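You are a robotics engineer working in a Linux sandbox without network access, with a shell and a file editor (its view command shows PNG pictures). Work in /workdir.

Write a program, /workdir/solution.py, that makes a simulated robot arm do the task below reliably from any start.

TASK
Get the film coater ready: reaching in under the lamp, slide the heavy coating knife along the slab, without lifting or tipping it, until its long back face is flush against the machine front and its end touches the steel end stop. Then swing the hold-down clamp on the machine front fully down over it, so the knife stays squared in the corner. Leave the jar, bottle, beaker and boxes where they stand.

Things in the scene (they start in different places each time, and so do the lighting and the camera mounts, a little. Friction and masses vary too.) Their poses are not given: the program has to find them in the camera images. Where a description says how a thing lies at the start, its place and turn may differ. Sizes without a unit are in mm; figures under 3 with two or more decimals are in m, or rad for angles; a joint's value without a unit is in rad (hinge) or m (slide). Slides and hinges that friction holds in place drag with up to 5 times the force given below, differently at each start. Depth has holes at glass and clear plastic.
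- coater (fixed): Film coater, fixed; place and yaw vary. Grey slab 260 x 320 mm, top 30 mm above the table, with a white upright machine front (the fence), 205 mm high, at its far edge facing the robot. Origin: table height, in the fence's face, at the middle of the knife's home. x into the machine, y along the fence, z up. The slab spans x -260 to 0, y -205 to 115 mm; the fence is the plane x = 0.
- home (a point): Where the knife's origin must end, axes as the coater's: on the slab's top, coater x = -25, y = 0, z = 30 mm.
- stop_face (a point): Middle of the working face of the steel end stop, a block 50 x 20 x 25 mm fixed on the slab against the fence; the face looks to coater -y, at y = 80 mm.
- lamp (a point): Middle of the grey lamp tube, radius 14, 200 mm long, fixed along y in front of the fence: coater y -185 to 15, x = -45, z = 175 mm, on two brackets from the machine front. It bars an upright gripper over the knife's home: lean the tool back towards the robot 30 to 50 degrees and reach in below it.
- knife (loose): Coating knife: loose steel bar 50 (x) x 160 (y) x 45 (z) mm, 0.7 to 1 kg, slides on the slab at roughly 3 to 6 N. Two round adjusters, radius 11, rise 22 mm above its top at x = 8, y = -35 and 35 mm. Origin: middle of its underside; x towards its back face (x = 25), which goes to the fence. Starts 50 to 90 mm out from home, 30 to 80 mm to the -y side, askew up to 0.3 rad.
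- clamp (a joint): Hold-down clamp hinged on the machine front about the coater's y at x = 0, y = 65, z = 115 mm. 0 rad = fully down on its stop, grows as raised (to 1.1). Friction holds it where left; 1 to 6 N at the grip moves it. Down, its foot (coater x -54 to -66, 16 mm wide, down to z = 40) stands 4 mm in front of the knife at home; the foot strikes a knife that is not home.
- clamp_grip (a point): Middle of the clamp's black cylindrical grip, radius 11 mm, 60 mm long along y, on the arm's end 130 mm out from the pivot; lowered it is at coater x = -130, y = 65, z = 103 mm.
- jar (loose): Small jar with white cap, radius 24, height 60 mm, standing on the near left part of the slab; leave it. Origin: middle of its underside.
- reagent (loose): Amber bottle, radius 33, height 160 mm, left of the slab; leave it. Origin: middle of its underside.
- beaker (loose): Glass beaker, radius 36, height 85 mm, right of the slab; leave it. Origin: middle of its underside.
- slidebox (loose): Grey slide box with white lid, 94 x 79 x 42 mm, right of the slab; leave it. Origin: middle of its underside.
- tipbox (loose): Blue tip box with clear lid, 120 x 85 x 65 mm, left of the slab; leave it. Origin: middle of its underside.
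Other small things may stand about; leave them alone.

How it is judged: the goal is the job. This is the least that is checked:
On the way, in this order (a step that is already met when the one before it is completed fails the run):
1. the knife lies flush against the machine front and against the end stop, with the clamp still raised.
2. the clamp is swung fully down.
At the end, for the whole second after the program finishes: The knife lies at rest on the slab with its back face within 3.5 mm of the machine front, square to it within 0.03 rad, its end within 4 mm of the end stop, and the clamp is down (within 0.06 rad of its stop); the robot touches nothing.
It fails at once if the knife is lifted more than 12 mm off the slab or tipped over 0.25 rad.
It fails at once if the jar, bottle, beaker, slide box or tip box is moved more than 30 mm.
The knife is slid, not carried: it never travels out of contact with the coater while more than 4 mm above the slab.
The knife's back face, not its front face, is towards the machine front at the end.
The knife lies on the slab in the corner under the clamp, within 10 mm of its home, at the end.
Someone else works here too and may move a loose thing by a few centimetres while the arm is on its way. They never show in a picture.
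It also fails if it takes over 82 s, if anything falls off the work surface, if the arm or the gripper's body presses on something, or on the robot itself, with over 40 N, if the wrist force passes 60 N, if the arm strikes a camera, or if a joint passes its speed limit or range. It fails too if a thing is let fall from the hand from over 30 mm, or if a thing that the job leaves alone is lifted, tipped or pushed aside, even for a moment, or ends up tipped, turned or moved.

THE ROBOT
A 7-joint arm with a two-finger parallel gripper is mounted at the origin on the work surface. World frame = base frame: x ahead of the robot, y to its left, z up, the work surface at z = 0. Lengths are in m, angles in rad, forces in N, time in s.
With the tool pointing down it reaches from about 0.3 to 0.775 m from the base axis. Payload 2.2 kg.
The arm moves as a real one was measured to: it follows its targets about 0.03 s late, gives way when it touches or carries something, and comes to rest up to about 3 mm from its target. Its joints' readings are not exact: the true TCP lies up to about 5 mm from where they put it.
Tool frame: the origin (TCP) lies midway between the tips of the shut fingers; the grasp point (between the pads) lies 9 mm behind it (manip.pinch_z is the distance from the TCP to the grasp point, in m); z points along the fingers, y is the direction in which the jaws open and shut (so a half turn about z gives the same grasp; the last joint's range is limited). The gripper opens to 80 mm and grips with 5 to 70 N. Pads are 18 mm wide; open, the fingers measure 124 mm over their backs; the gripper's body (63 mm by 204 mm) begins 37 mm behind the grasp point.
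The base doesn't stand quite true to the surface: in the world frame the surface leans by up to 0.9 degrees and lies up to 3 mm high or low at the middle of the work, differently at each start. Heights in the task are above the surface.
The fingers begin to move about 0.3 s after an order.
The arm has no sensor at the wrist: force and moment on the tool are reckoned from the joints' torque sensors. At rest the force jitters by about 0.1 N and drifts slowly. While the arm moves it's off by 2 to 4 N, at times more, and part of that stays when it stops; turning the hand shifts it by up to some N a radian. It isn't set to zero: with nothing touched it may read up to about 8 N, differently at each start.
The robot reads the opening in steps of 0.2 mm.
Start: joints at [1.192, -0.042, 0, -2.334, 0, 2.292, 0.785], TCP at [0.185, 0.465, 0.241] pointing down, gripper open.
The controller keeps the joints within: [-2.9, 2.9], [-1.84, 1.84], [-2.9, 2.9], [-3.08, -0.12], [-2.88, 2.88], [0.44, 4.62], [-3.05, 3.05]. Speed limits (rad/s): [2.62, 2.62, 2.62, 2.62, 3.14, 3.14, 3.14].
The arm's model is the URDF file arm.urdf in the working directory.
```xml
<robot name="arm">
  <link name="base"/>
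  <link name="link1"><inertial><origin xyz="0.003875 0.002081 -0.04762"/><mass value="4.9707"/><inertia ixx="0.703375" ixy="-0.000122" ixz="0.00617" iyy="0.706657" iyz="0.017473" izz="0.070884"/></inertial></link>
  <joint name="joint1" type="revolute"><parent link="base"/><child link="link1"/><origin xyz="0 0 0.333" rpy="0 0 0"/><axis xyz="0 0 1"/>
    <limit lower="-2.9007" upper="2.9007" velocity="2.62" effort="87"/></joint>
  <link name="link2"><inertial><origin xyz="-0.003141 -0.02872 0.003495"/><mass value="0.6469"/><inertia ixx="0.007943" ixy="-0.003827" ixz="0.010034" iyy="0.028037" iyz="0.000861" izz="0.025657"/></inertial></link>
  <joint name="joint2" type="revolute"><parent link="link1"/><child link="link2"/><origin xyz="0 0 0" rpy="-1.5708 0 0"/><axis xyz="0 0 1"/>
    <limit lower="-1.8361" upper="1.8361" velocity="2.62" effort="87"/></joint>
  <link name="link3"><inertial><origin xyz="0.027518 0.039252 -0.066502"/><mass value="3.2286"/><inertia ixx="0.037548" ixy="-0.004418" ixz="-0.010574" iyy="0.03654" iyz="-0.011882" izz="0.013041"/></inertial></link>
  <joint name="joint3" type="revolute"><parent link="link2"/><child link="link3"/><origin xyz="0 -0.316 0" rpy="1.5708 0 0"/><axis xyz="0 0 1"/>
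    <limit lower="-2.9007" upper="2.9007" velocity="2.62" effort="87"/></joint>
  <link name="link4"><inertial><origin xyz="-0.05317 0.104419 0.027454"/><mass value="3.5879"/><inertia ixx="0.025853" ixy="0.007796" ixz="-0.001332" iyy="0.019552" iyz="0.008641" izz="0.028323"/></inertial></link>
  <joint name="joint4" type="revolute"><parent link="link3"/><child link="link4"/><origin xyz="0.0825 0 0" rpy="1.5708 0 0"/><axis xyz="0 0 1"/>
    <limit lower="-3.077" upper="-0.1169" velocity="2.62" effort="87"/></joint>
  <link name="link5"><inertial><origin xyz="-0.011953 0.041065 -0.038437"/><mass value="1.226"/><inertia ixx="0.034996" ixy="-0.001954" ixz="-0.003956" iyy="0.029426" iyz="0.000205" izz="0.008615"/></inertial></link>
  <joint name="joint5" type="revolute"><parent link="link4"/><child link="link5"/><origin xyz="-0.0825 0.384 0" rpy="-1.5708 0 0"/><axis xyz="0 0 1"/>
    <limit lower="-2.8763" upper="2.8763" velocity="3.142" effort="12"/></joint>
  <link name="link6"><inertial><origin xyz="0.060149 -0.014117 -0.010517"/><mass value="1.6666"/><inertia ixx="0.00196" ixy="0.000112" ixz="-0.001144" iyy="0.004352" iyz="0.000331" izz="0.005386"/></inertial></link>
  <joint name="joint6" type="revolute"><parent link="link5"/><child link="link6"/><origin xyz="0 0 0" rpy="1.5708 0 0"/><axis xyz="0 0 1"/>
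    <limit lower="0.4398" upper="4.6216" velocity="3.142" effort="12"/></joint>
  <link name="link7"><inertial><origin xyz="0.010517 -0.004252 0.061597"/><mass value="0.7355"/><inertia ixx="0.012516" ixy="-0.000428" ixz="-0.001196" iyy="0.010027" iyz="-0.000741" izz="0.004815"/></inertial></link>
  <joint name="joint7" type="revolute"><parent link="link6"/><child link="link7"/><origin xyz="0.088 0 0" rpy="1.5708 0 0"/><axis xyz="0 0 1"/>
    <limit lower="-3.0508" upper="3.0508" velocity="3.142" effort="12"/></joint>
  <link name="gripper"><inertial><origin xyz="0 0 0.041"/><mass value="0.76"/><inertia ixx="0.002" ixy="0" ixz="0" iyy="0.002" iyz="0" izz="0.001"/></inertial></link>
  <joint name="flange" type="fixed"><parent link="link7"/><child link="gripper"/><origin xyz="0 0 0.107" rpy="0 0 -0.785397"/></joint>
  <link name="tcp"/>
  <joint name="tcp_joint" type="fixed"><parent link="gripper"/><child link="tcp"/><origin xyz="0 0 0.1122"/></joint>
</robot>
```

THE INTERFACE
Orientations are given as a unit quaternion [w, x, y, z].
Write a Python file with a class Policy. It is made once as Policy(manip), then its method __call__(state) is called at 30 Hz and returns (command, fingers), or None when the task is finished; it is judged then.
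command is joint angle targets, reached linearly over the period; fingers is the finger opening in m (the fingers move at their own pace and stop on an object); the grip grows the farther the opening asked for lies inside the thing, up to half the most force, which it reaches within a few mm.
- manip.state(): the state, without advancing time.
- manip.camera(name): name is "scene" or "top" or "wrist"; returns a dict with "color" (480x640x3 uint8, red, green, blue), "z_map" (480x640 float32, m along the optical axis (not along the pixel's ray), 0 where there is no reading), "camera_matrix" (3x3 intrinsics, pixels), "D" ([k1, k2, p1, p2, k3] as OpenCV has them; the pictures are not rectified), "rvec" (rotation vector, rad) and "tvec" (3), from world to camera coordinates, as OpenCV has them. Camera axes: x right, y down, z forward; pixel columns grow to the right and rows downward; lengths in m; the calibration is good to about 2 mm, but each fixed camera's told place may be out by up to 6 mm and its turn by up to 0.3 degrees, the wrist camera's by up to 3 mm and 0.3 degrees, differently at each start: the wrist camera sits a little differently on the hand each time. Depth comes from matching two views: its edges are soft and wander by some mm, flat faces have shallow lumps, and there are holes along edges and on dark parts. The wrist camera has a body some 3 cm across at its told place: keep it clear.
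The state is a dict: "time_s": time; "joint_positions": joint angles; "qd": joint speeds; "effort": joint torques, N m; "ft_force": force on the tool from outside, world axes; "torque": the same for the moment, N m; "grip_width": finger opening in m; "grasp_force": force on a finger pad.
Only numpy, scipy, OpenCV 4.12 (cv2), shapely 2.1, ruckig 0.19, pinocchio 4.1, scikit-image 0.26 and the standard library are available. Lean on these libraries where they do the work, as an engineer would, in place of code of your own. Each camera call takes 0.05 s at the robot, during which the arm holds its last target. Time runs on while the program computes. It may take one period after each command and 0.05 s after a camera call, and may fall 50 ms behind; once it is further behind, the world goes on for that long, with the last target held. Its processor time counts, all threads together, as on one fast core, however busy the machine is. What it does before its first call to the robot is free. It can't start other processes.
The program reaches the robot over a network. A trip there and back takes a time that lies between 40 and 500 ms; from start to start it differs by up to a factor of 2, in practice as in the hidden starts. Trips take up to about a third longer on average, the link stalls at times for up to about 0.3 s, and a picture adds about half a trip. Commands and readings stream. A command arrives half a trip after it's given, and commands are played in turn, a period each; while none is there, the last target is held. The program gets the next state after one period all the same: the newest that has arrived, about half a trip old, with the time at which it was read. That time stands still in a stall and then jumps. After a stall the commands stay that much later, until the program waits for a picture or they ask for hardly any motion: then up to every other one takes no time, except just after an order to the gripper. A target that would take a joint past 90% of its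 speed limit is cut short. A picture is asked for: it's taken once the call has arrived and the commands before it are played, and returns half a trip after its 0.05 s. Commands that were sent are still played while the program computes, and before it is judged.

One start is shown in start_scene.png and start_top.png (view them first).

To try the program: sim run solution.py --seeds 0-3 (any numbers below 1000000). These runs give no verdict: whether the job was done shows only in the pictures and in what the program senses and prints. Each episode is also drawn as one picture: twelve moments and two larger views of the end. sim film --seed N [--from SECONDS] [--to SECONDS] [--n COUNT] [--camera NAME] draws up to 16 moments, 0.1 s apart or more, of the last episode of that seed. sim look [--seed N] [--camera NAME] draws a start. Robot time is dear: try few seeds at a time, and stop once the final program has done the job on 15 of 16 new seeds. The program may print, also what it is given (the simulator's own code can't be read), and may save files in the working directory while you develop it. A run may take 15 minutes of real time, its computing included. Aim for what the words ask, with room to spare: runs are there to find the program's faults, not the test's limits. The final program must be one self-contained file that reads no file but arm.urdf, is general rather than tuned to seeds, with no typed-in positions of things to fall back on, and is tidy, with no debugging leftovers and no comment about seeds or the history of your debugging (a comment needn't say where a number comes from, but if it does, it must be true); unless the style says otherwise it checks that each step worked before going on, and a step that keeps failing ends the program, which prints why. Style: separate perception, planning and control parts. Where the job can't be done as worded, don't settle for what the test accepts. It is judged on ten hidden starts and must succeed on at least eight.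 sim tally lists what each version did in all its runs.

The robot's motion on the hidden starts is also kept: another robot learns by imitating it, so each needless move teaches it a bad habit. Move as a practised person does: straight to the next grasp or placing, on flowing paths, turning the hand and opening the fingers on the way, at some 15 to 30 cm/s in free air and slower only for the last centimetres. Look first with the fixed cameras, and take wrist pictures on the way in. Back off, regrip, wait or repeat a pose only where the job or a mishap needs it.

View /workdir/start_scene.png

View /workdir/start_top.png

```bash
cd /workdir; ls -la; cat arm.urdf | head -5; sim --help; sim run --help; sim look --help; sim film --help; nproc; python3 -V
```

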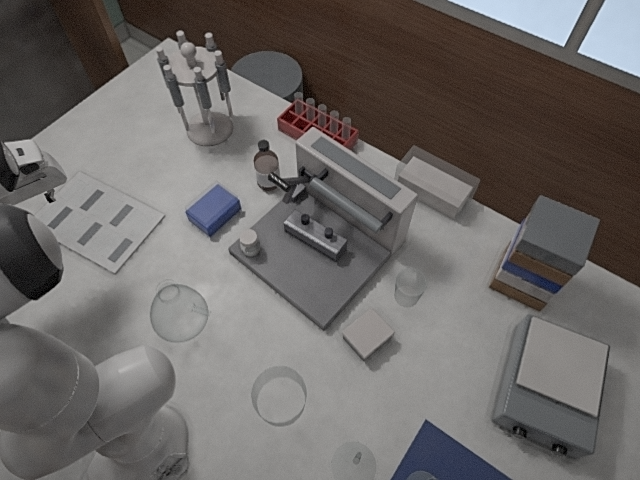

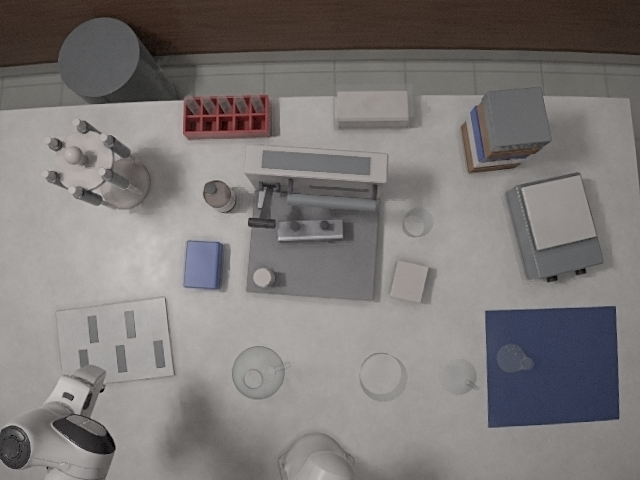

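```text
total 804
drwxr-xr-x  3 agent agent   4096 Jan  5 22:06 .
drwxr-xr-x 23 root  root    4096 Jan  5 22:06 ..
-rw-r--r--  1 agent agent   3568 Jan  1  1970 arm.urdf
drwxr-xr-x  2 agent agent   4096 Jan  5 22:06 pics
-rw-r--r--  1 agent agent 438314 Jan  1  1970 start_scene.png
-rw-r--r--  1 agent agent 364236 Jan  1  1970 start_top.png
<robot name="arm">
  <link name="base"/>
  <link name="link1"><inertial><origin xyz="0.003875 0.002081 -0.04762"/><mass value="4.9707"/><inertia ixx="0.703375" ixy="-0.000122" ixz="0.00617" iyy="0.706657" iyz="0.017473" izz="0.070884"/></inertial></link>
  <joint name="joint1" type="revolute"><parent link="base"/><child link="link1"/><origin xyz="0 0 0.333" rpy="0 0 0"/><axis xyz="0 0 1"/>
    <limit lower="-2.9007" upper="2.9007" velocity="2.62" effort="87"/></joint>
usage: sim [-h] {run,look,film,tally} ...

positional arguments:
  {run,look,film,tally}

options:
  -h, --help            show this help message and exit
usage: sim run [-h] [--seeds SEEDS] [--film] program

positional arguments:
  program

options:
  -h, --help     show this help message and exit
  --seeds SEEDS
  --film
usage: sim look [-h] [--seed SEED] [--camera CAMERA]

options:
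  -h, --help       show this help message and exit
  --seed SEED
  --camera CAMERA
usage: sim film [-h] [--seed SEED] [--from START] [--to STOP] [--n N]
                [--camera CAMERA]

options:
  -h, --help       show this help message and exit
  --seed SEED
  --from START
  --to STOP
  --n N
  --camera CAMERA
4
Python 3.13.15
```

```bash
cd /workdir; mkdir -p dev data; cat > dev/cap.py <<'E'
import numpy as np, pickle, os, time
class Policy:
    def __init__(s, manip):
        s.m=manip
        print([a for a in dir(manip) if not a.startswith('_')], manip.pinch_z)
    def __call__(s, st):
        d={}
        print(st)
        for n in ['top','scene','wrist']:
            d[n]=s.m.camera(n); print(n, s.m.state()['time_s'])
        d['state']=s.m.state()
        i=len([f for f in os.listdir('data') if f.startswith('cap')])
        pickle.dump(d,open(f'data/cap{i}_{int(abs(d["top"]["tvec"][0])*1e6)}.pkl','wb'))
        print(i,int(abs(d["top"]["tvec"][0])*1e6))
        return None
E
sim run dev/cap.py --seeds 0-5; ls data pics; sim tally
```

```text
seed 0: ran (1.71 s)
  peaks (forces smoothed over 0.04 s; joint_speed as a share of its limit): {'wrist_N': 0.02, 'joint_speed': 0.0}
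  printed:
    ['Unreachable', 'camera', 'pinch_z', 'state'] 0.0088
    {'time_s': 0.0, 'joint_positions': array([ 1.19171637e+00, -4.24699641e-02,  1.17779323e-04, -2.33649314e+00,
            3.86656098e-05,  2.29215019e+00,  7.85439030e-01]), 'qd': array([-8.00965695e-04, -1.62292121e-04, -7.68492023e-04,  3.53462727e-04,
            2.17740952e-04,  1.30620151e-03,  1.44001025e-05]), 'effort': array([  0.64232189, -28.30675442,   0.60402607,  21.78470949,
             0.63884882,   2.24263913,  -0.02868771]), 'ft_force': array([ 1.86156737,  1.73561169, -2.78962641]), 'torque': array([ 0.21001499, -0.42382646, -0.12442224]), 'grasp_force': 0.0, 'grip_width': 0.080442}
    top 0.1083
    scene 0.2417
    wrist 0.3833
    3 56020
seed 1: ran (1.63 s)
  peaks (forces smoothed over 0.04 s; joint_speed as a share of its limit): {'wrist_N': 0.03, 'joint_speed': 0.0}
  printed:
    ['Unreachable', 'camera', 'pinch_z', 'state'] 0.0088
    {'time_s': 0.0, 'joint_positions': array([ 1.19175295e+00, -4.24576577e-02,  1.01309753e-04, -2.33650739e+00,
            4.33216691e-05,  2.29218675e+00,  7.85412379e-01]), 'qd': array([-0.00070379, -0.00019076,  0.00100456,  0.00050304,  0.00050152,
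            0.00094181,  0.00048561]), 'effort': array([  0.31659221, -27.36205739,   0.29488789,  23.09866122,
             0.41530922,   3.13156386,  -0.04455289]), 'ft_force': array([-0.25052581, -2.96815881, -0.75478377]), 'torque': array([-0.12130166,  0.03892871, -0.13680097]), 'grasp_force': 0.0, 'grip_width': 0.080442}
    top 0.0917
    scene 0.2083
    wrist 0.3167
    2 33856
seed 2: ran (1.63 s)
  peaks (forces smoothed over 0.04 s; joint_speed as a share of its limit): {'wrist_N': 0.03, 'joint_speed': 0.0}
  printed:
    ['Unreachable', 'camera', 'pinch_z', 'state'] 0.0088
    {'time_s': 0.0, 'joint_positions': array([ 1.19173892e+00, -4.24567073e-02,  1.07137383e-04, -2.33649373e+00,
            2.71878149e-05,  2.29219700e+00,  7.85420802e-01]), 'qd': array([ 4.86511902e-04,  1.34024853e-04,  1.52241574e-04, -4.91622427e-04,
            3.21018691e-04,  8.03141931e-06,  3.36512082e-05]), 'effort': array([-1.67058126e-02, -2.86276130e+01, -5.18440301e-02,  2.27788716e+01,
            3.01000681e-01,  2.81886634e+00,  6.35564924e-02]), 'ft_force': array([-0.15565559, -0.05108201, -2.74355276]), 'torque': array([ 0.10113556,  0.18321827, -0.01118082]), 'grasp_force': 0.0, 'grip_width': 0.080442}
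    top 0.0917
    scene 0.2083
    wrist 0.3167
    1 69371
seed 3: ran (1.66 s)
  peaks (forces smoothed over 0.04 s; joint_speed as a share of its limit): {'wrist_N': 0.02, 'joint_speed': 0.0}
  printed:
    ['Unreachable', 'camera', 'pinch_z', 'state'] 0.0088
    {'time_s': 0.0, 'joint_positions': array([ 1.19164882e+00, -4.24600492e-02,  7.99890366e-05, -2.33649476e+00,
            5.94560391e-05,  2.29217747e+00,  7.85425646e-01]), 'qd': array([ 8.42169375e-05,  5.21765011e-04, -2.44818245e-04, -5.78317629e-04,
           -2.11941847e-04, -6.51861539e-04, -2.48873224e-05]), 'effort': array([  0.88992297, -26.21677264,   0.84011639,  20.27588342,
             0.50955218,   2.15902574,   0.06828646]), 'ft_force': array([1.2185758 , 0.86574639, 1.81436451]), 'torque': array([ 0.11542641, -0.12293399, -0.02577739]), 'grasp_force': 0.0, 'grip_width': 0.080442}
    top 0.0917
    scene 0.225
    wrist 0.3333
    0 45036
seed 4: ran (1.64 s)
  peaks (forces smoothed over 0.04 s; joint_speed as a share of its limit): {'wrist_N': 0.03, 'joint_speed': 0.0}
  printed:
    ['Unreachable', 'camera', 'pinch_z', 'state'] 0.0088
    {'time_s': 0.0, 'joint_positions': array([ 1.19175073e+00, -4.24570104e-02,  1.04194518e-04, -2.33648579e+00,
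            4.61358500e-05,  2.29217920e+00,  7.85396136e-01]), 'qd': array([-2.42774805e-04, -5.54515215e-04, -4.61133466e-04, -3.47221492e-04,
            2.41558943e-04, -5.92129675e-04,  7.23328636e-05]), 'effort': array([ -1.55541704, -27.61507114,  -1.5823123 ,  23.21001793,
            -0.16725682,   3.33601355,  -0.1699807 ]), 'ft_force': array([-4.02013972, -1.12824893, -0.76077741]), 'torque': array([-0.12144589,  0.61695764, -0.23146087]), 'grasp_force': 0.0, 'grip_width': 0.080442}
    top 0.1
    scene 0.2083
    wrist 0.325
    4 44900
seed 5: ran (1.63 s)
  peaks (forces smoothed over 0.04 s; joint_speed as a share of its limit): {'wrist_N': 0.05, 'joint_speed': 0.0}
  printed:
    ['Unreachable', 'camera', 'pinch_z', 'state'] 0.0088
    {'time_s': 0.0, 'joint_positions': array([ 1.19174377e+00, -4.24708913e-02,  1.00051185e-04, -2.33651597e+00,
            4.76195783e-05,  2.29216070e+00,  7.85391060e-01]), 'qd': array([-4.09534366e-04, -4.64211967e-04,  2.00595964e-04, -3.26843257e-04,
            8.11449355e-05, -7.53721205e-04, -1.96205342e-04]), 'effort': array([ -0.23015363, -28.083533  ,  -0.27786057,  22.82783228,
             0.82658013,   3.30598534,   0.43270063]), 'ft_force': array([-0.36922281, -1.76257648, -0.62174872]), 'torque': array([-0.51503816, -0.00738507,  0.33431153]), 'grasp_force': 0.0, 'grip_width': 0.080442}
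    top 0.0917
    scene 0.2083
    wrist 0.3167
    5 49702
6 run
data:
cap0_45036.pkl
cap1_69371.pkl
cap2_33856.pkl
cap3_56020.pkl
cap4_44900.pkl
cap5_49702.pkl

pics:
version 1, dev/cap.py: 6 runs, on seeds 0-5; peak wrist force 0 N, highest fall 0 mm, largest shift of a thing to be left alone 0 mm
The program as it stands hasn't run.
```

```bash
cd /workdir; cd data; mv cap3_* s0.pkl; mv cap2_* s1.pkl; mv cap1_* s2.pkl; mv cap0_* s3.pkl; mv cap4_* s4.pkl; mv cap5_* s5.pkl; cd ..
cat > dev/u.py <<'E'
import numpy as np, cv2, pickle
np.set_printoptions(precision=4,suppress=True,linewidth=150)
def cloud(c):
    h,w=c['z_map'].shape
    uv=np.stack(np.meshgrid(np.arange(w),np.arange(h)),-1).reshape(-1,1,2).astype(np.float32)
    n=cv2.undistortPoints(uv,c['camera_matrix'],np.array(c['D'])).reshape(h,w,2)
    z=c['z_map']
    P=np.dstack([n*z[...,None],z])
    R=cv2.Rodrigues(np.array(c['rvec']))[0]
    return (P-np.array(c['tvec']))@R, z>0
E
cat > dev/v1.py <<'E'
from u import *
import pinocchio as pin
d=pickle.load(open('data/s0.pkl','rb'))
m=pin.buildModelFromUrdf('arm.urdf');da=m.createData()
pin.framesForwardKinematics(m,da,d['state']['joint_positions']);T=da.oMf[m.getFrameId('tcp')];print(T)
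for n in ['top','scene','wrist']:
    c=d[n];R=cv2.Rodrigues(np.array(c['rvec']))[0];print(n,c.keys(),c['camera_matrix'],c['D'],-R.T@c['tvec'],R.T,sep='\n')
print(T.rotation.T@(-R.T@c['tvec']-T.translation),T.rotation.T@R.T)
rows=[]
for s in range(6):
    d=pickle.load(open(f'data/s{s}.pkl','rb'))
    rows.append(np.hstack([d[n]['color'][...,::-1] for n in ['top','scene']]))
cv2.imwrite('pics/a.png',np.vstack(rows[:3]));cv2.imwrite('pics/b.png',np.vstack(rows[3:]))
d=pickle.load(open('data/s0.pkl','rb'))
o=[]
for n in ['top','scene']:
    P,v=cloud(d[n]);im=cv2.applyColorMap(np.clip(P[...,2]/.22*255+10,0,255).astype(np.uint8),cv2.COLORMAP_TURBO);im[~v]=0
    o.append(cv2.resize(np.hstack([im[100:340,190:450],d[n]['color'][100:340,190:450,::-1]]),None,fx=3,fy=3,interpolation=cv2.INTER_NEAREST))
cv2.imwrite('pics/c.png',np.vstack(o));cv2.imwrite('pics/d.png',d['wrist']['color'][...,::-1])
E
python3 dev/v1.py; python3 -c "import matplotlib; print('mpl')"
```

View /workdir/pics/a.png

View /workdir/pics/b.png

View /workdir/pics/c.png

View /workdir/pics/d.png

```text
  R =
    0.369971     0.929043 -0.000723481
    0.929041    -0.369972  -0.00173959
 -0.00188382 -2.85455e-05    -0.999998
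  p = 0.184612 0.463667 0.240549

top
dict_keys(['color', 'z_map', 'camera_matrix', 'D', 'rvec', 'tvec'])
[[500.2779   0.     328.0786]
 [  0.     500.2779 243.2458]
 [  0.       0.       1.    ]]
[-0.1186  0.      0.      0.      0.    ]
[ 0.41   -0.0671  1.2809]
[[-0.0073 -0.9935  0.1136]
 [-1.      0.008   0.0055]
 [-0.0063 -0.1136 -0.9935]]
scene
dict_keys(['color', 'z_map', 'camera_matrix', 'D', 'rvec', 'tvec'])
[[494.9126   0.     321.448 ]
 [  0.     494.9126 235.7671]
 [  0.       0.       1.    ]]
[0.0114 0.     0.     0.     0.    ]
[ 0.0704 -0.3725  1.1222]
[[ 0.5651 -0.7208  0.4013]
 [-0.8249 -0.4872  0.2866]
 [-0.011  -0.493  -0.87  ]]
wrist
dict_keys(['color', 'z_map', 'camera_matrix', 'D', 'rvec', 'tvec'])
[[334.4441   0.     313.2102]
 [  0.     334.4441 235.3841]
 [  0.       0.       1.    ]]
[-0.0073  0.      0.      0.      0.    ]
[0.2017 0.5428 0.3311]
[[ 0.9288 -0.3455 -0.1342]
 [-0.3707 -0.8655 -0.3368]
 [ 0.0002  0.3625 -0.932 ]]
[ 0.0796 -0.0134 -0.0907] [[-0.0008 -0.9326 -0.3608]
 [ 1.     -0.0008 -0.    ]
 [-0.0002 -0.3608  0.9326]]
Traceback (most recent call last):
  File "<string>", line 1, in <module>
    import matplotlib; print('mpl')
    ^^^^^^^^^^^^^^^^^
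ModuleNotFoundError: No module named 'matplotlib'
```

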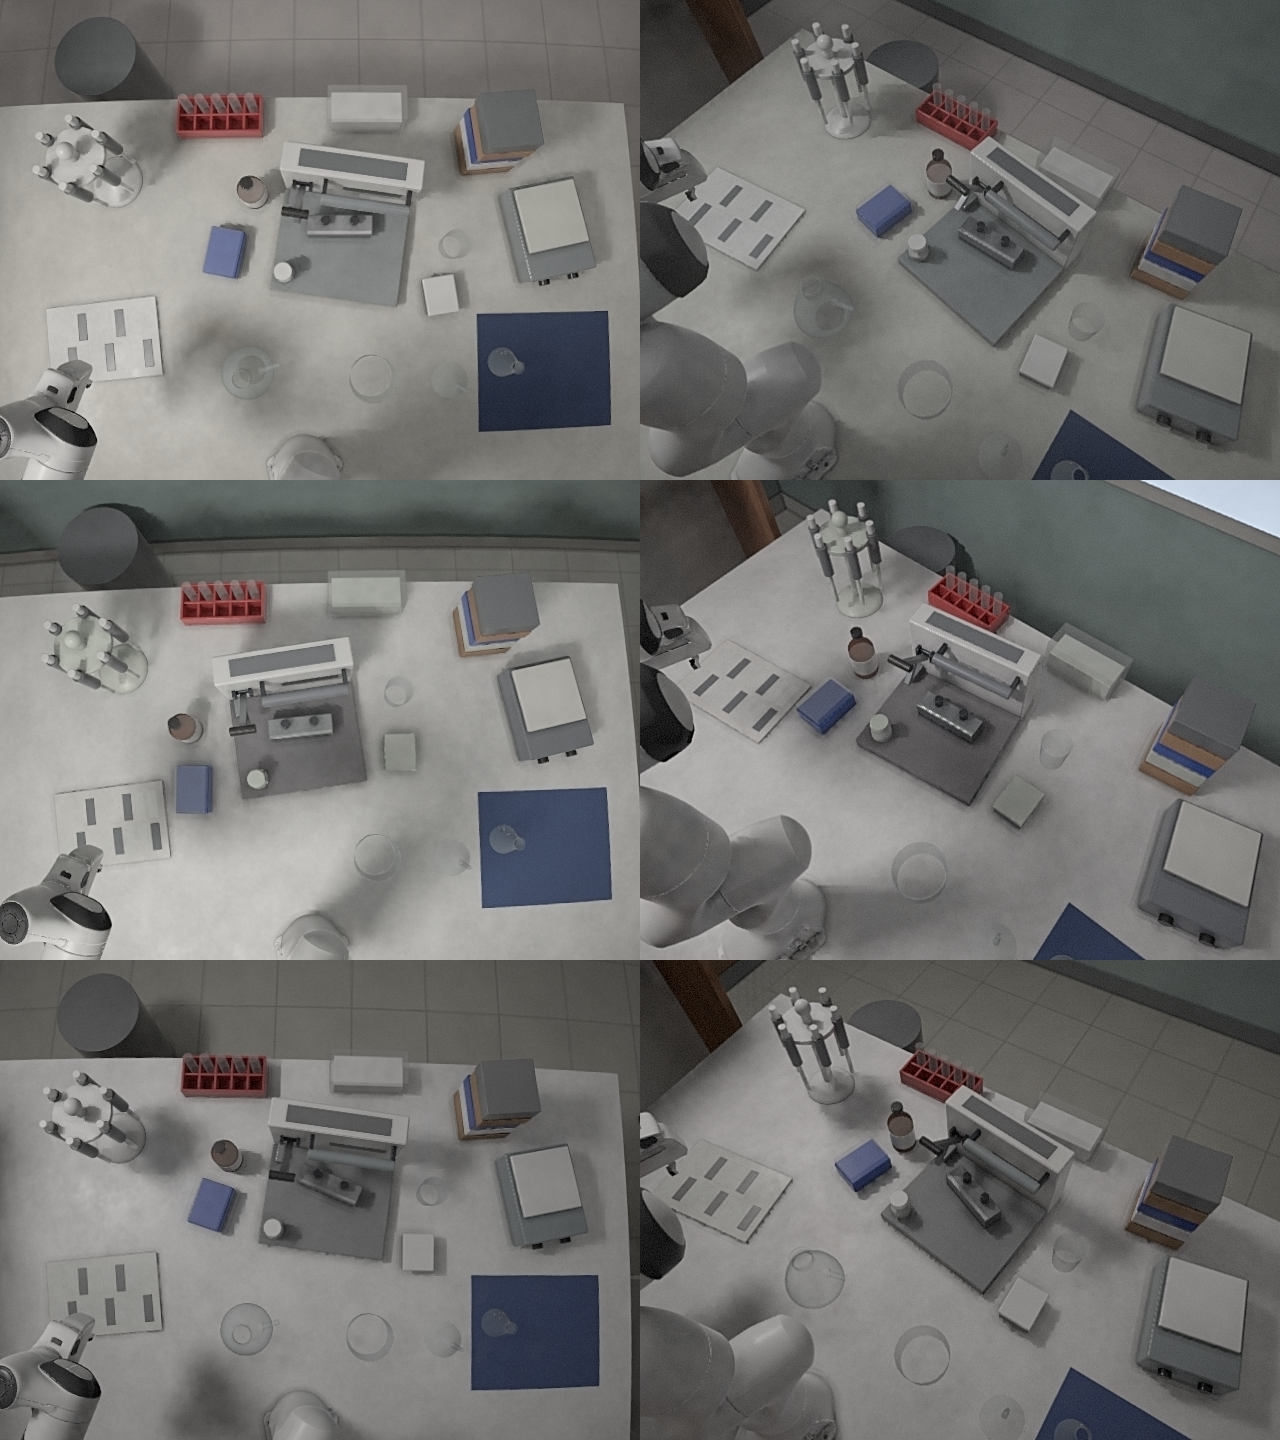

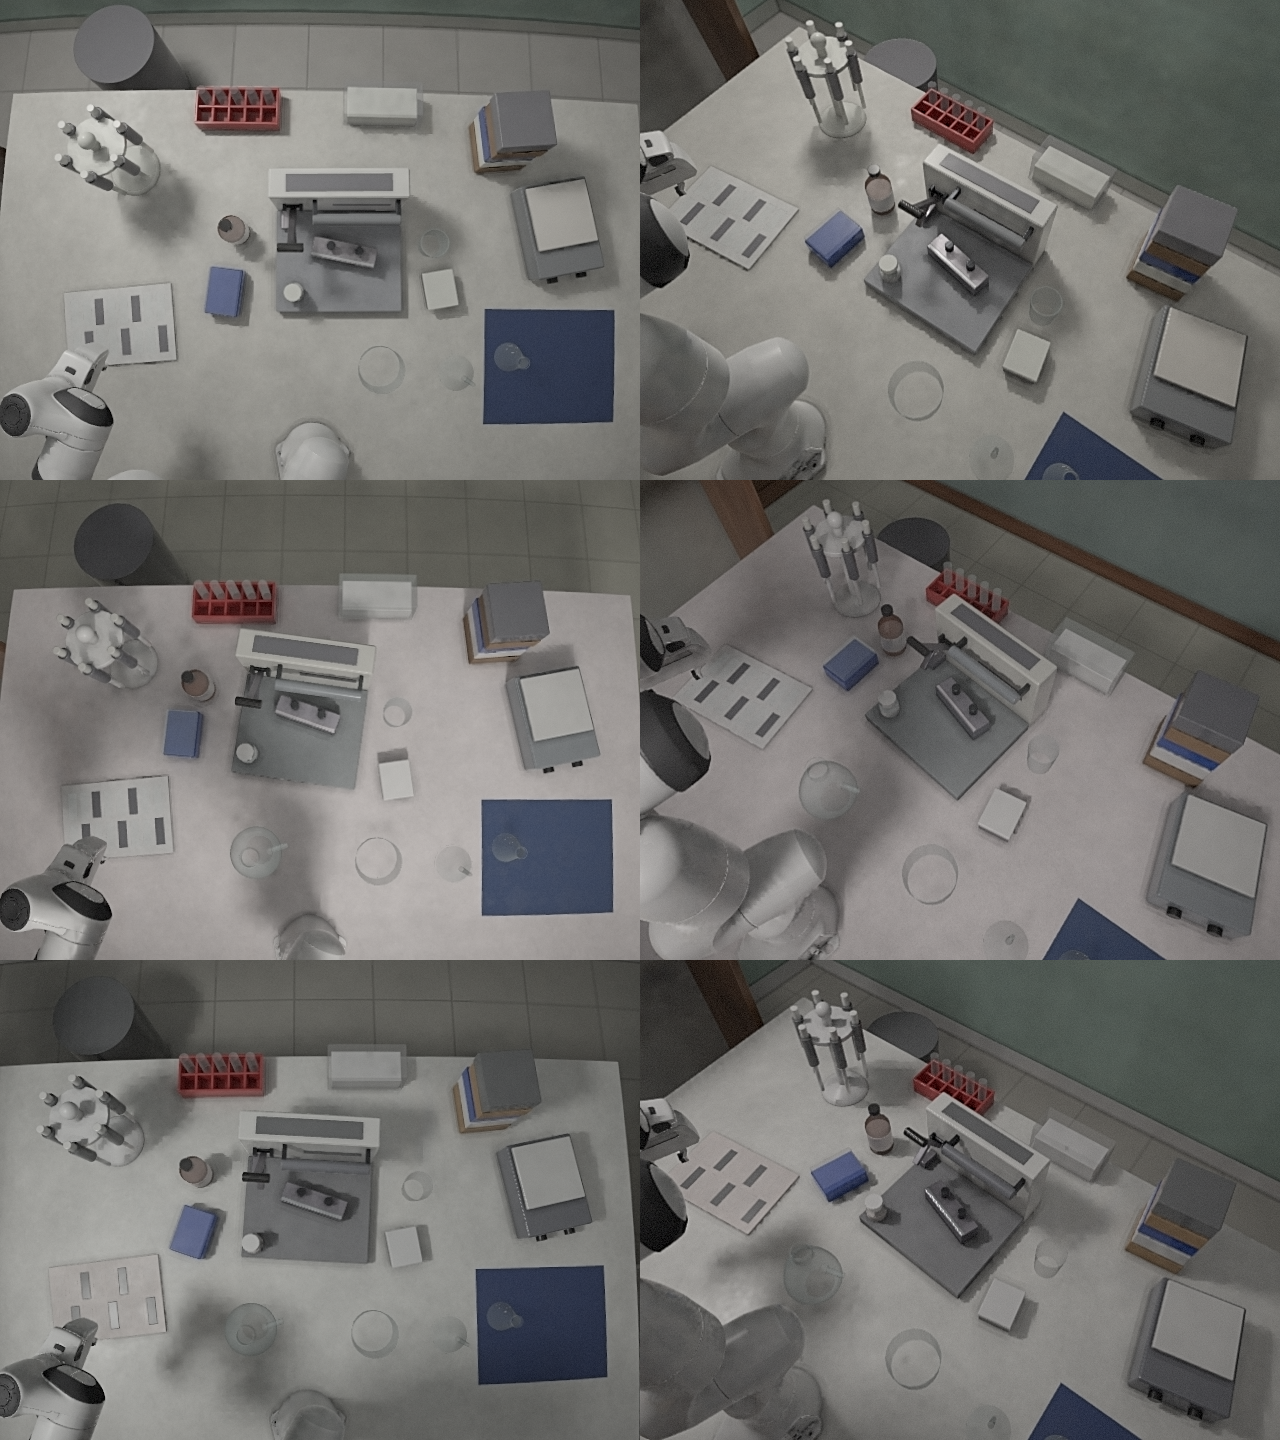

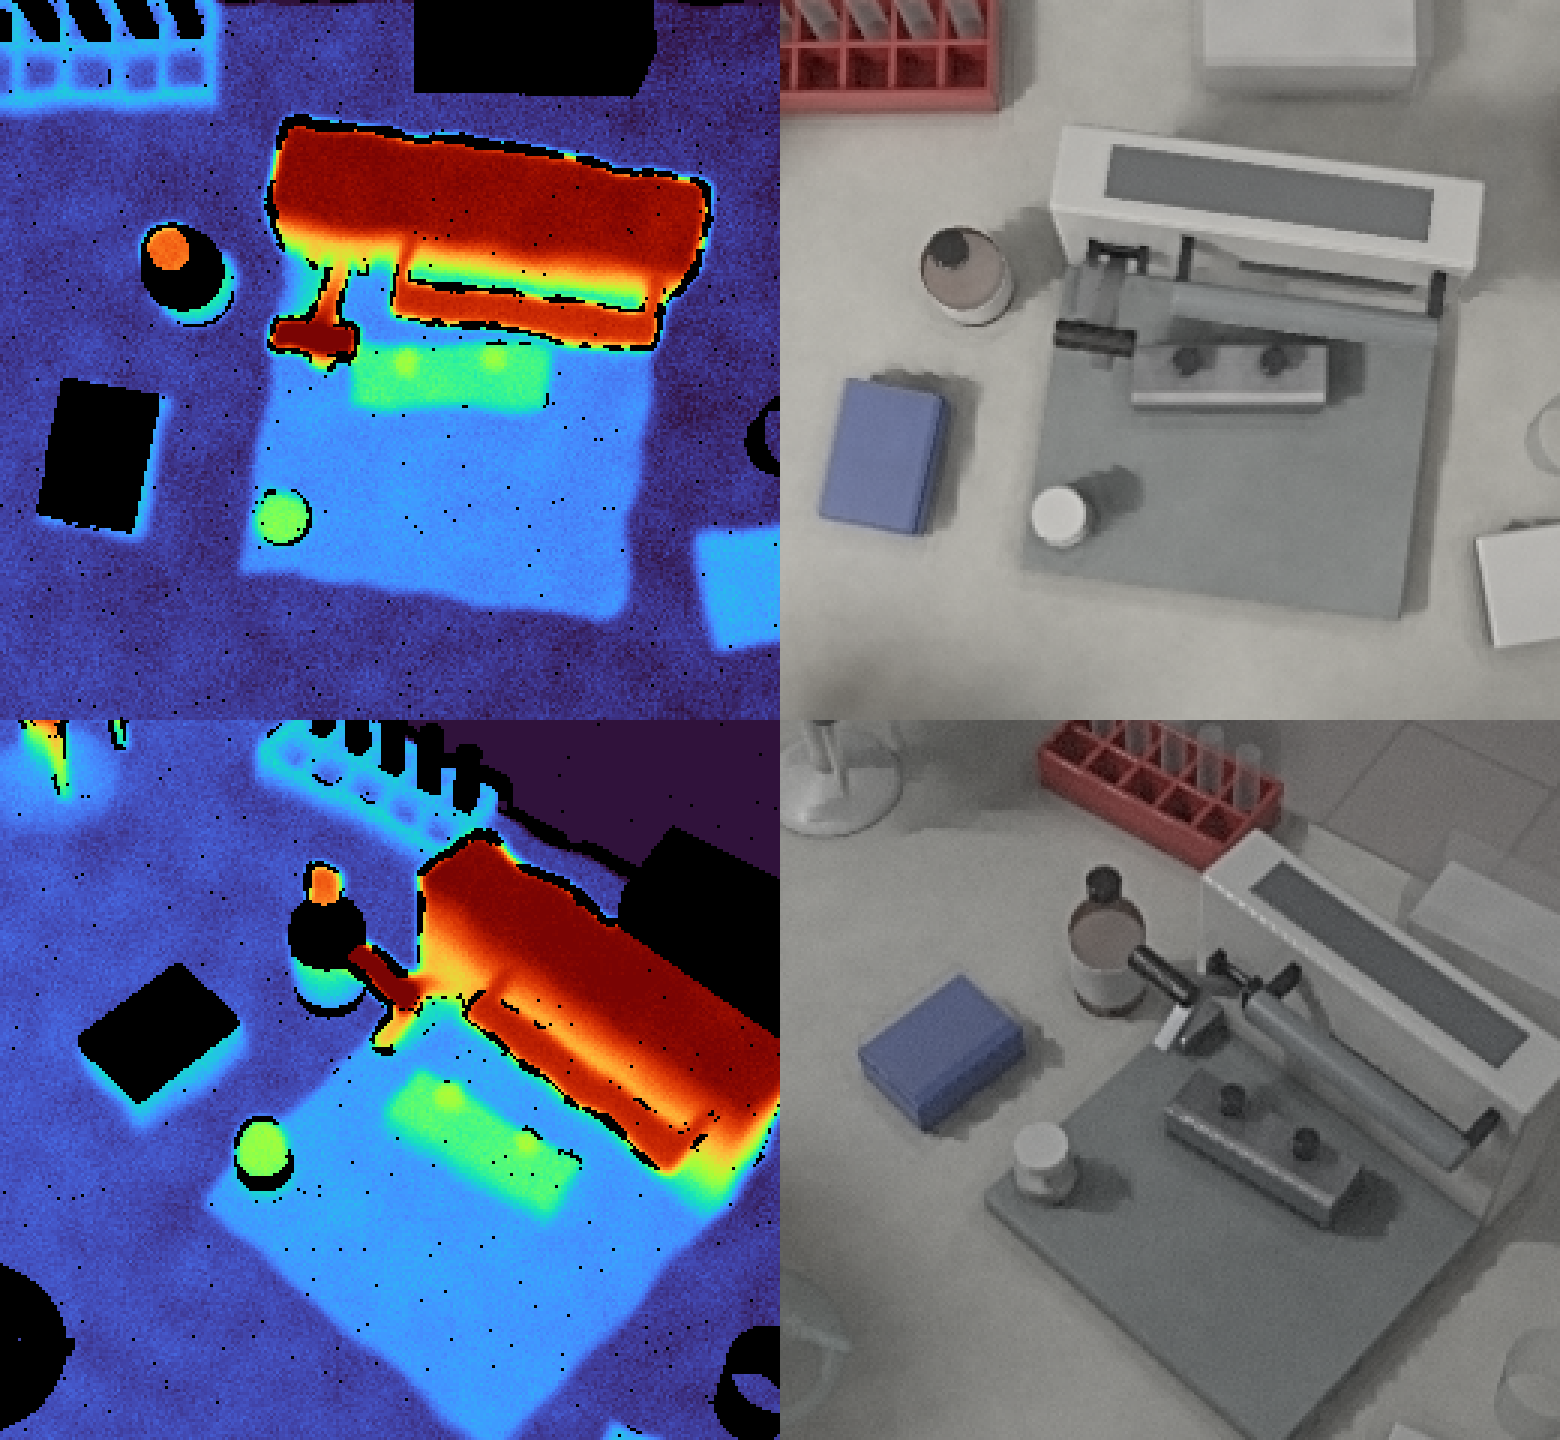

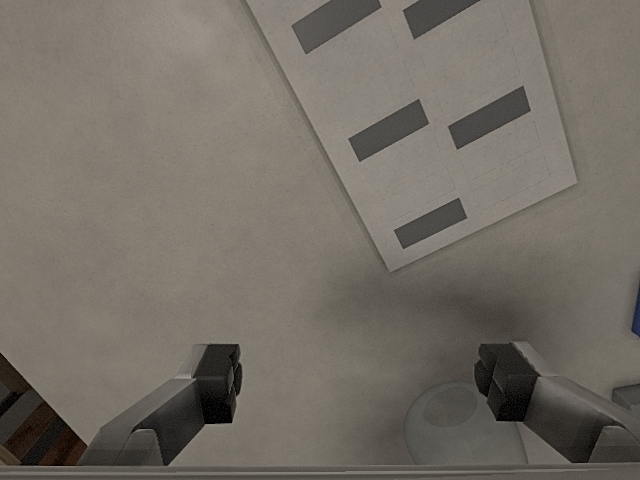

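```bash
cd /workdir; cat > dev/v2.py <<'E'
from u import *
from scipy import ndimage as ni
def level(P,v):
    Q=P[v][::7];Q=Q[(abs(Q[:,2])<.03)&(Q[:,0]>.1)&(Q[:,0]<.9)&(abs(Q[:,1])<.5)]
    A=np.c_[Q[:,:2],np.ones(len(Q))];k=np.ones(len(Q),bool)
    for t in (.015,.008,.005,.004):
        c=np.linalg.lstsq(A[k],Q[k,2],rcond=None)[0];k=abs(A@c-Q[:,2])<t
    print(' plane',c,np.std((A@c-Q[:,2])[k]))
    return c
ims=[]
for s in range(6):
    d=pickle.load(open(f'data/s{s}.pkl','rb'));row=[]
    for n in ['top','scene']:
        P,v=cloud(d[n]);c=level(P,v);h=P[...,2]-P[...,:2]@c[:2]-c[2]
        m=ni.binary_opening(v&(abs(h-.03)<.008),iterations=2);L,k=ni.label(m);i=np.argmax(np.bincount(L.ravel())[1:])+1
        r=cv2.minAreaRect(P[L==i][:,:2].astype(np.float32));
        m=ni.binary_opening(v&(abs(h-.205)<.008)&(np.linalg.norm(P[...,:2]-r[0],axis=-1)<.3),iterations=2);L,k=ni.label(m);i=np.argmax(np.bincount(L.ravel())[1:])+1
        r2=cv2.minAreaRect(P[L==i][:,:2].astype(np.float32));print(s,n,np.hstack(r),np.hstack(r2),np.median(h[L==i]))
        if n=='top':
            yaw=np.radians((r2[2]+45)%90-45);R=np.array([[np.cos(yaw),-np.sin(yaw)],[np.sin(yaw),np.cos(yaw)]])
            o=np.array(r2[0])+R@[-min(r2[1])/2,.045];print('  origin',o,yaw)
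        Q=np.c_[(P[v][:,:2]-o)@R,h[v]]
        im=np.zeros((260,400,3),np.uint8)
        for lo,hi,col in((-.18,.02,(0,120,0)),(.03,.1,(255,255,255))):
            q=Q[(Q[:,1]>lo)&(Q[:,1]<hi)&(Q[:,0]>-.3)&(Q[:,0]<.099)&(Q[:,2]>0.001)&(Q[:,2]<.259)]
            im[(260-q[:,2]*1000).astype(int),(q[:,0]*1000+300).astype(int)]=col
        cv2.circle(im,(300,145),130,(0,0,255));row.append(im)
        if n=='top':
            g=Q[(abs(Q[:,1]-.065)<.03)&(Q[:,0]<-.04)&(Q[:,0]>-.16)&(Q[:,2]>.17)];g=g[g[:,2]>np.percentile(g[:,2],90)-.006].mean(0);print('  grip',g,np.arctan2(g[2]-.009-.115,-g[0])+.092)
            j=Q[(abs(Q[:,1]-.05)<.07)&(Q[:,0]<-.17)&(Q[:,0]>-.27)&(Q[:,2]>.08)];print('  jar',j.mean(0))
            j=Q[(abs(Q[:,1]-.22)<.09)&(abs(Q[:,0])<.17)&(Q[:,2]>.15)];print('  bottle',j.mean(0))
    ims.append(np.hstack(row))
cv2.imwrite('pics/a.png',np.vstack([np.hstack(ims[i:i+2]) for i in (0,2,4)]))
d=pickle.load(open('data/s0.pkl','rb'))
def ray(c,uv):
    R=cv2.Rodrigues(np.array(c['rvec']))[0];n=cv2.undistortPoints(np.float32([[uv]]),c['camera_matrix'],np.array(c['D'])).ravel();return -R.T@c['tvec'],R.T@np.r_[n,1]
d2=pickle.load(open('data/s2.pkl','rb'))
a,u=ray(d2['top'],(241,374));b,w=ray(d2['scene'],(162,300));t=np.linalg.lstsq(np.c_[u,-w],b-a,rcond=None)[0];print('flask',a+t[0]*u,b+t[1]*w)
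z=d['wrist']['z_map'];print(z[z>0].min());im=cv2.applyColorMap(np.clip(z/.5*255,0,255).astype(np.uint8),cv2.COLORMAP_TURBO);im[z==0]=0;cv2.imwrite('pics/b.png',im)
E
python3 dev/v2.py
```

View /workdir/pics/a.png

View /workdir/pics/b.png

```text
 plane [-0.0007  0.01    0.003 ] 0.0020770573347170082
0 top [ 0.5218 -0.088   0.3213  0.2195 83.2977] [ 0.7063 -0.1166  0.3118  0.0716 81.466 ] 0.2053844218264436
  origin [ 0.6776 -0.0668] -0.14894647186844218
  grip [-0.0881  0.0657  0.2174] 0.9068314510385801
  jar [-0.2159  0.0813  0.0866]
  bottle [-0.0279  0.1909  0.159 ]
 plane [-0.0045  0.013   0.0102] 0.001979509552511716
0 scene [ 0.5366 -0.0935  0.3237  0.2642 81.5598] [ 0.6969 -0.1215  0.3123  0.0727 81.709 ] 0.20513766923015078
 plane [-0.0152  0.0045  0.0078] 0.0020707261556011675
1 top [0.507  0.0343 0.2552 0.3227 6.2502] [0.6735 0.0556 0.0714 0.312  7.1738] 0.20493649300319636
  origin [0.6325 0.0958] 0.1252068624967725
  grip [-0.103   0.0634  0.1983] 0.7169977924142554
  jar [-0.2133  0.0623  0.0886]
  bottle [-0.0632  0.2241  0.1595]
 plane [-0.0123  0.0028  0.0013] 0.0019781032263008714
1 scene [0.5182 0.03   0.2664 0.326  8.0555] [0.6802 0.0494 0.0709 0.3167 7.2777] 0.20560671632170938
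 plane [ 0.0052  0.0107 -0.0012] 0.002066193099118005
2 top [ 0.5428 -0.0565  0.3156  0.2285 82.813 ] [ 0.7233 -0.0809  0.3146  0.0742 82.3094] 0.20629044157326878
  origin [ 0.6926 -0.0313] -0.13422678104941071
  grip [-0.1081  0.0644  0.1976] 0.6892971936320597
  jar [-0.22    0.0757  0.0893]
  bottle [-0.0565  0.2224  0.1579]
 plane [ 0.0044  0.016  -0.0024] 0.001987903775122432
2 scene [ 0.5553 -0.0549  0.3182  0.266  82.9531] [ 0.7135 -0.0764  0.3177  0.0721 82.634 ] 0.20512765157366597
 plane [ 0.0138  0.0015 -0.0015] 0.0020518030347872257
3 top [ 0.4848 -0.0599  0.2545  0.3178  1.4115] [ 0.6459 -0.0544  0.0704  0.3095  1.3682] 0.2049418838132407
  origin [ 0.6096 -0.0103] 0.02387910907851939
  grip [-0.1051  0.0627  0.1956] 0.6898755169977359
  jar [-0.2052  0.0627  0.0877]
  bottle [-0.0529  0.2148  0.1565]
 plane [ 0.0168  0.0038 -0.0108] 0.0019896867902994674
3 scene [ 0.4873 -0.0551  0.2631  0.3205  1.7973] [ 0.6475 -0.0505  0.0712  0.3103  1.618 ] 0.20441323891083543
 plane [-0.011  -0.002   0.0063] 0.002070456804530957
4 top [ 0.5295  0.0325  0.3283  0.2518 80.1965] [ 0.6989  0.0138  0.3108  0.0682 81.1597] 0.20540670458808213
  origin [0.6721 0.0635] -0.1542917024923402
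  grip [-0.1015  0.06    0.2067] 0.7751830141005567
  jar [-0.2099  0.0675  0.0874]
  bottle [-0.0613  0.2233  0.1566]
 plane [-0.0113 -0.0003  0.0106] 0.001998656187710338
4 scene [ 0.5374  0.0349  0.322   0.2646 82.9606] [ 0.6968  0.0167  0.3148  0.0711 83.7321] 0.2052578889603589
 plane [-0.0004  0.0139  0.0003] 0.0020753171523124514
5 top [ 0.5205 -0.0067  0.323   0.252  83.8183] [ 0.6881 -0.0172  0.3091  0.0678 85.9867] 0.20475248319583172
  origin [0.6574 0.0301] -0.07004446562044657
  grip [-0.0824  0.0636  0.2226] 0.9664668478773856
  jar [-0.2249  0.0828  0.0882]
  bottle [-0.0531  0.2351  0.1579]
 plane [-0.0024  0.0122  0.0012] 0.0019809522710088133
5 scene [ 0.5285 -0.0028  0.323   0.2656 86.3734] [ 0.6898 -0.0198  0.3107  0.0713 85.2569] 0.20516636378755415
flask [0.2384 0.1346 0.149 ] [0.2321 0.1394 0.1507]
0.05796824
```

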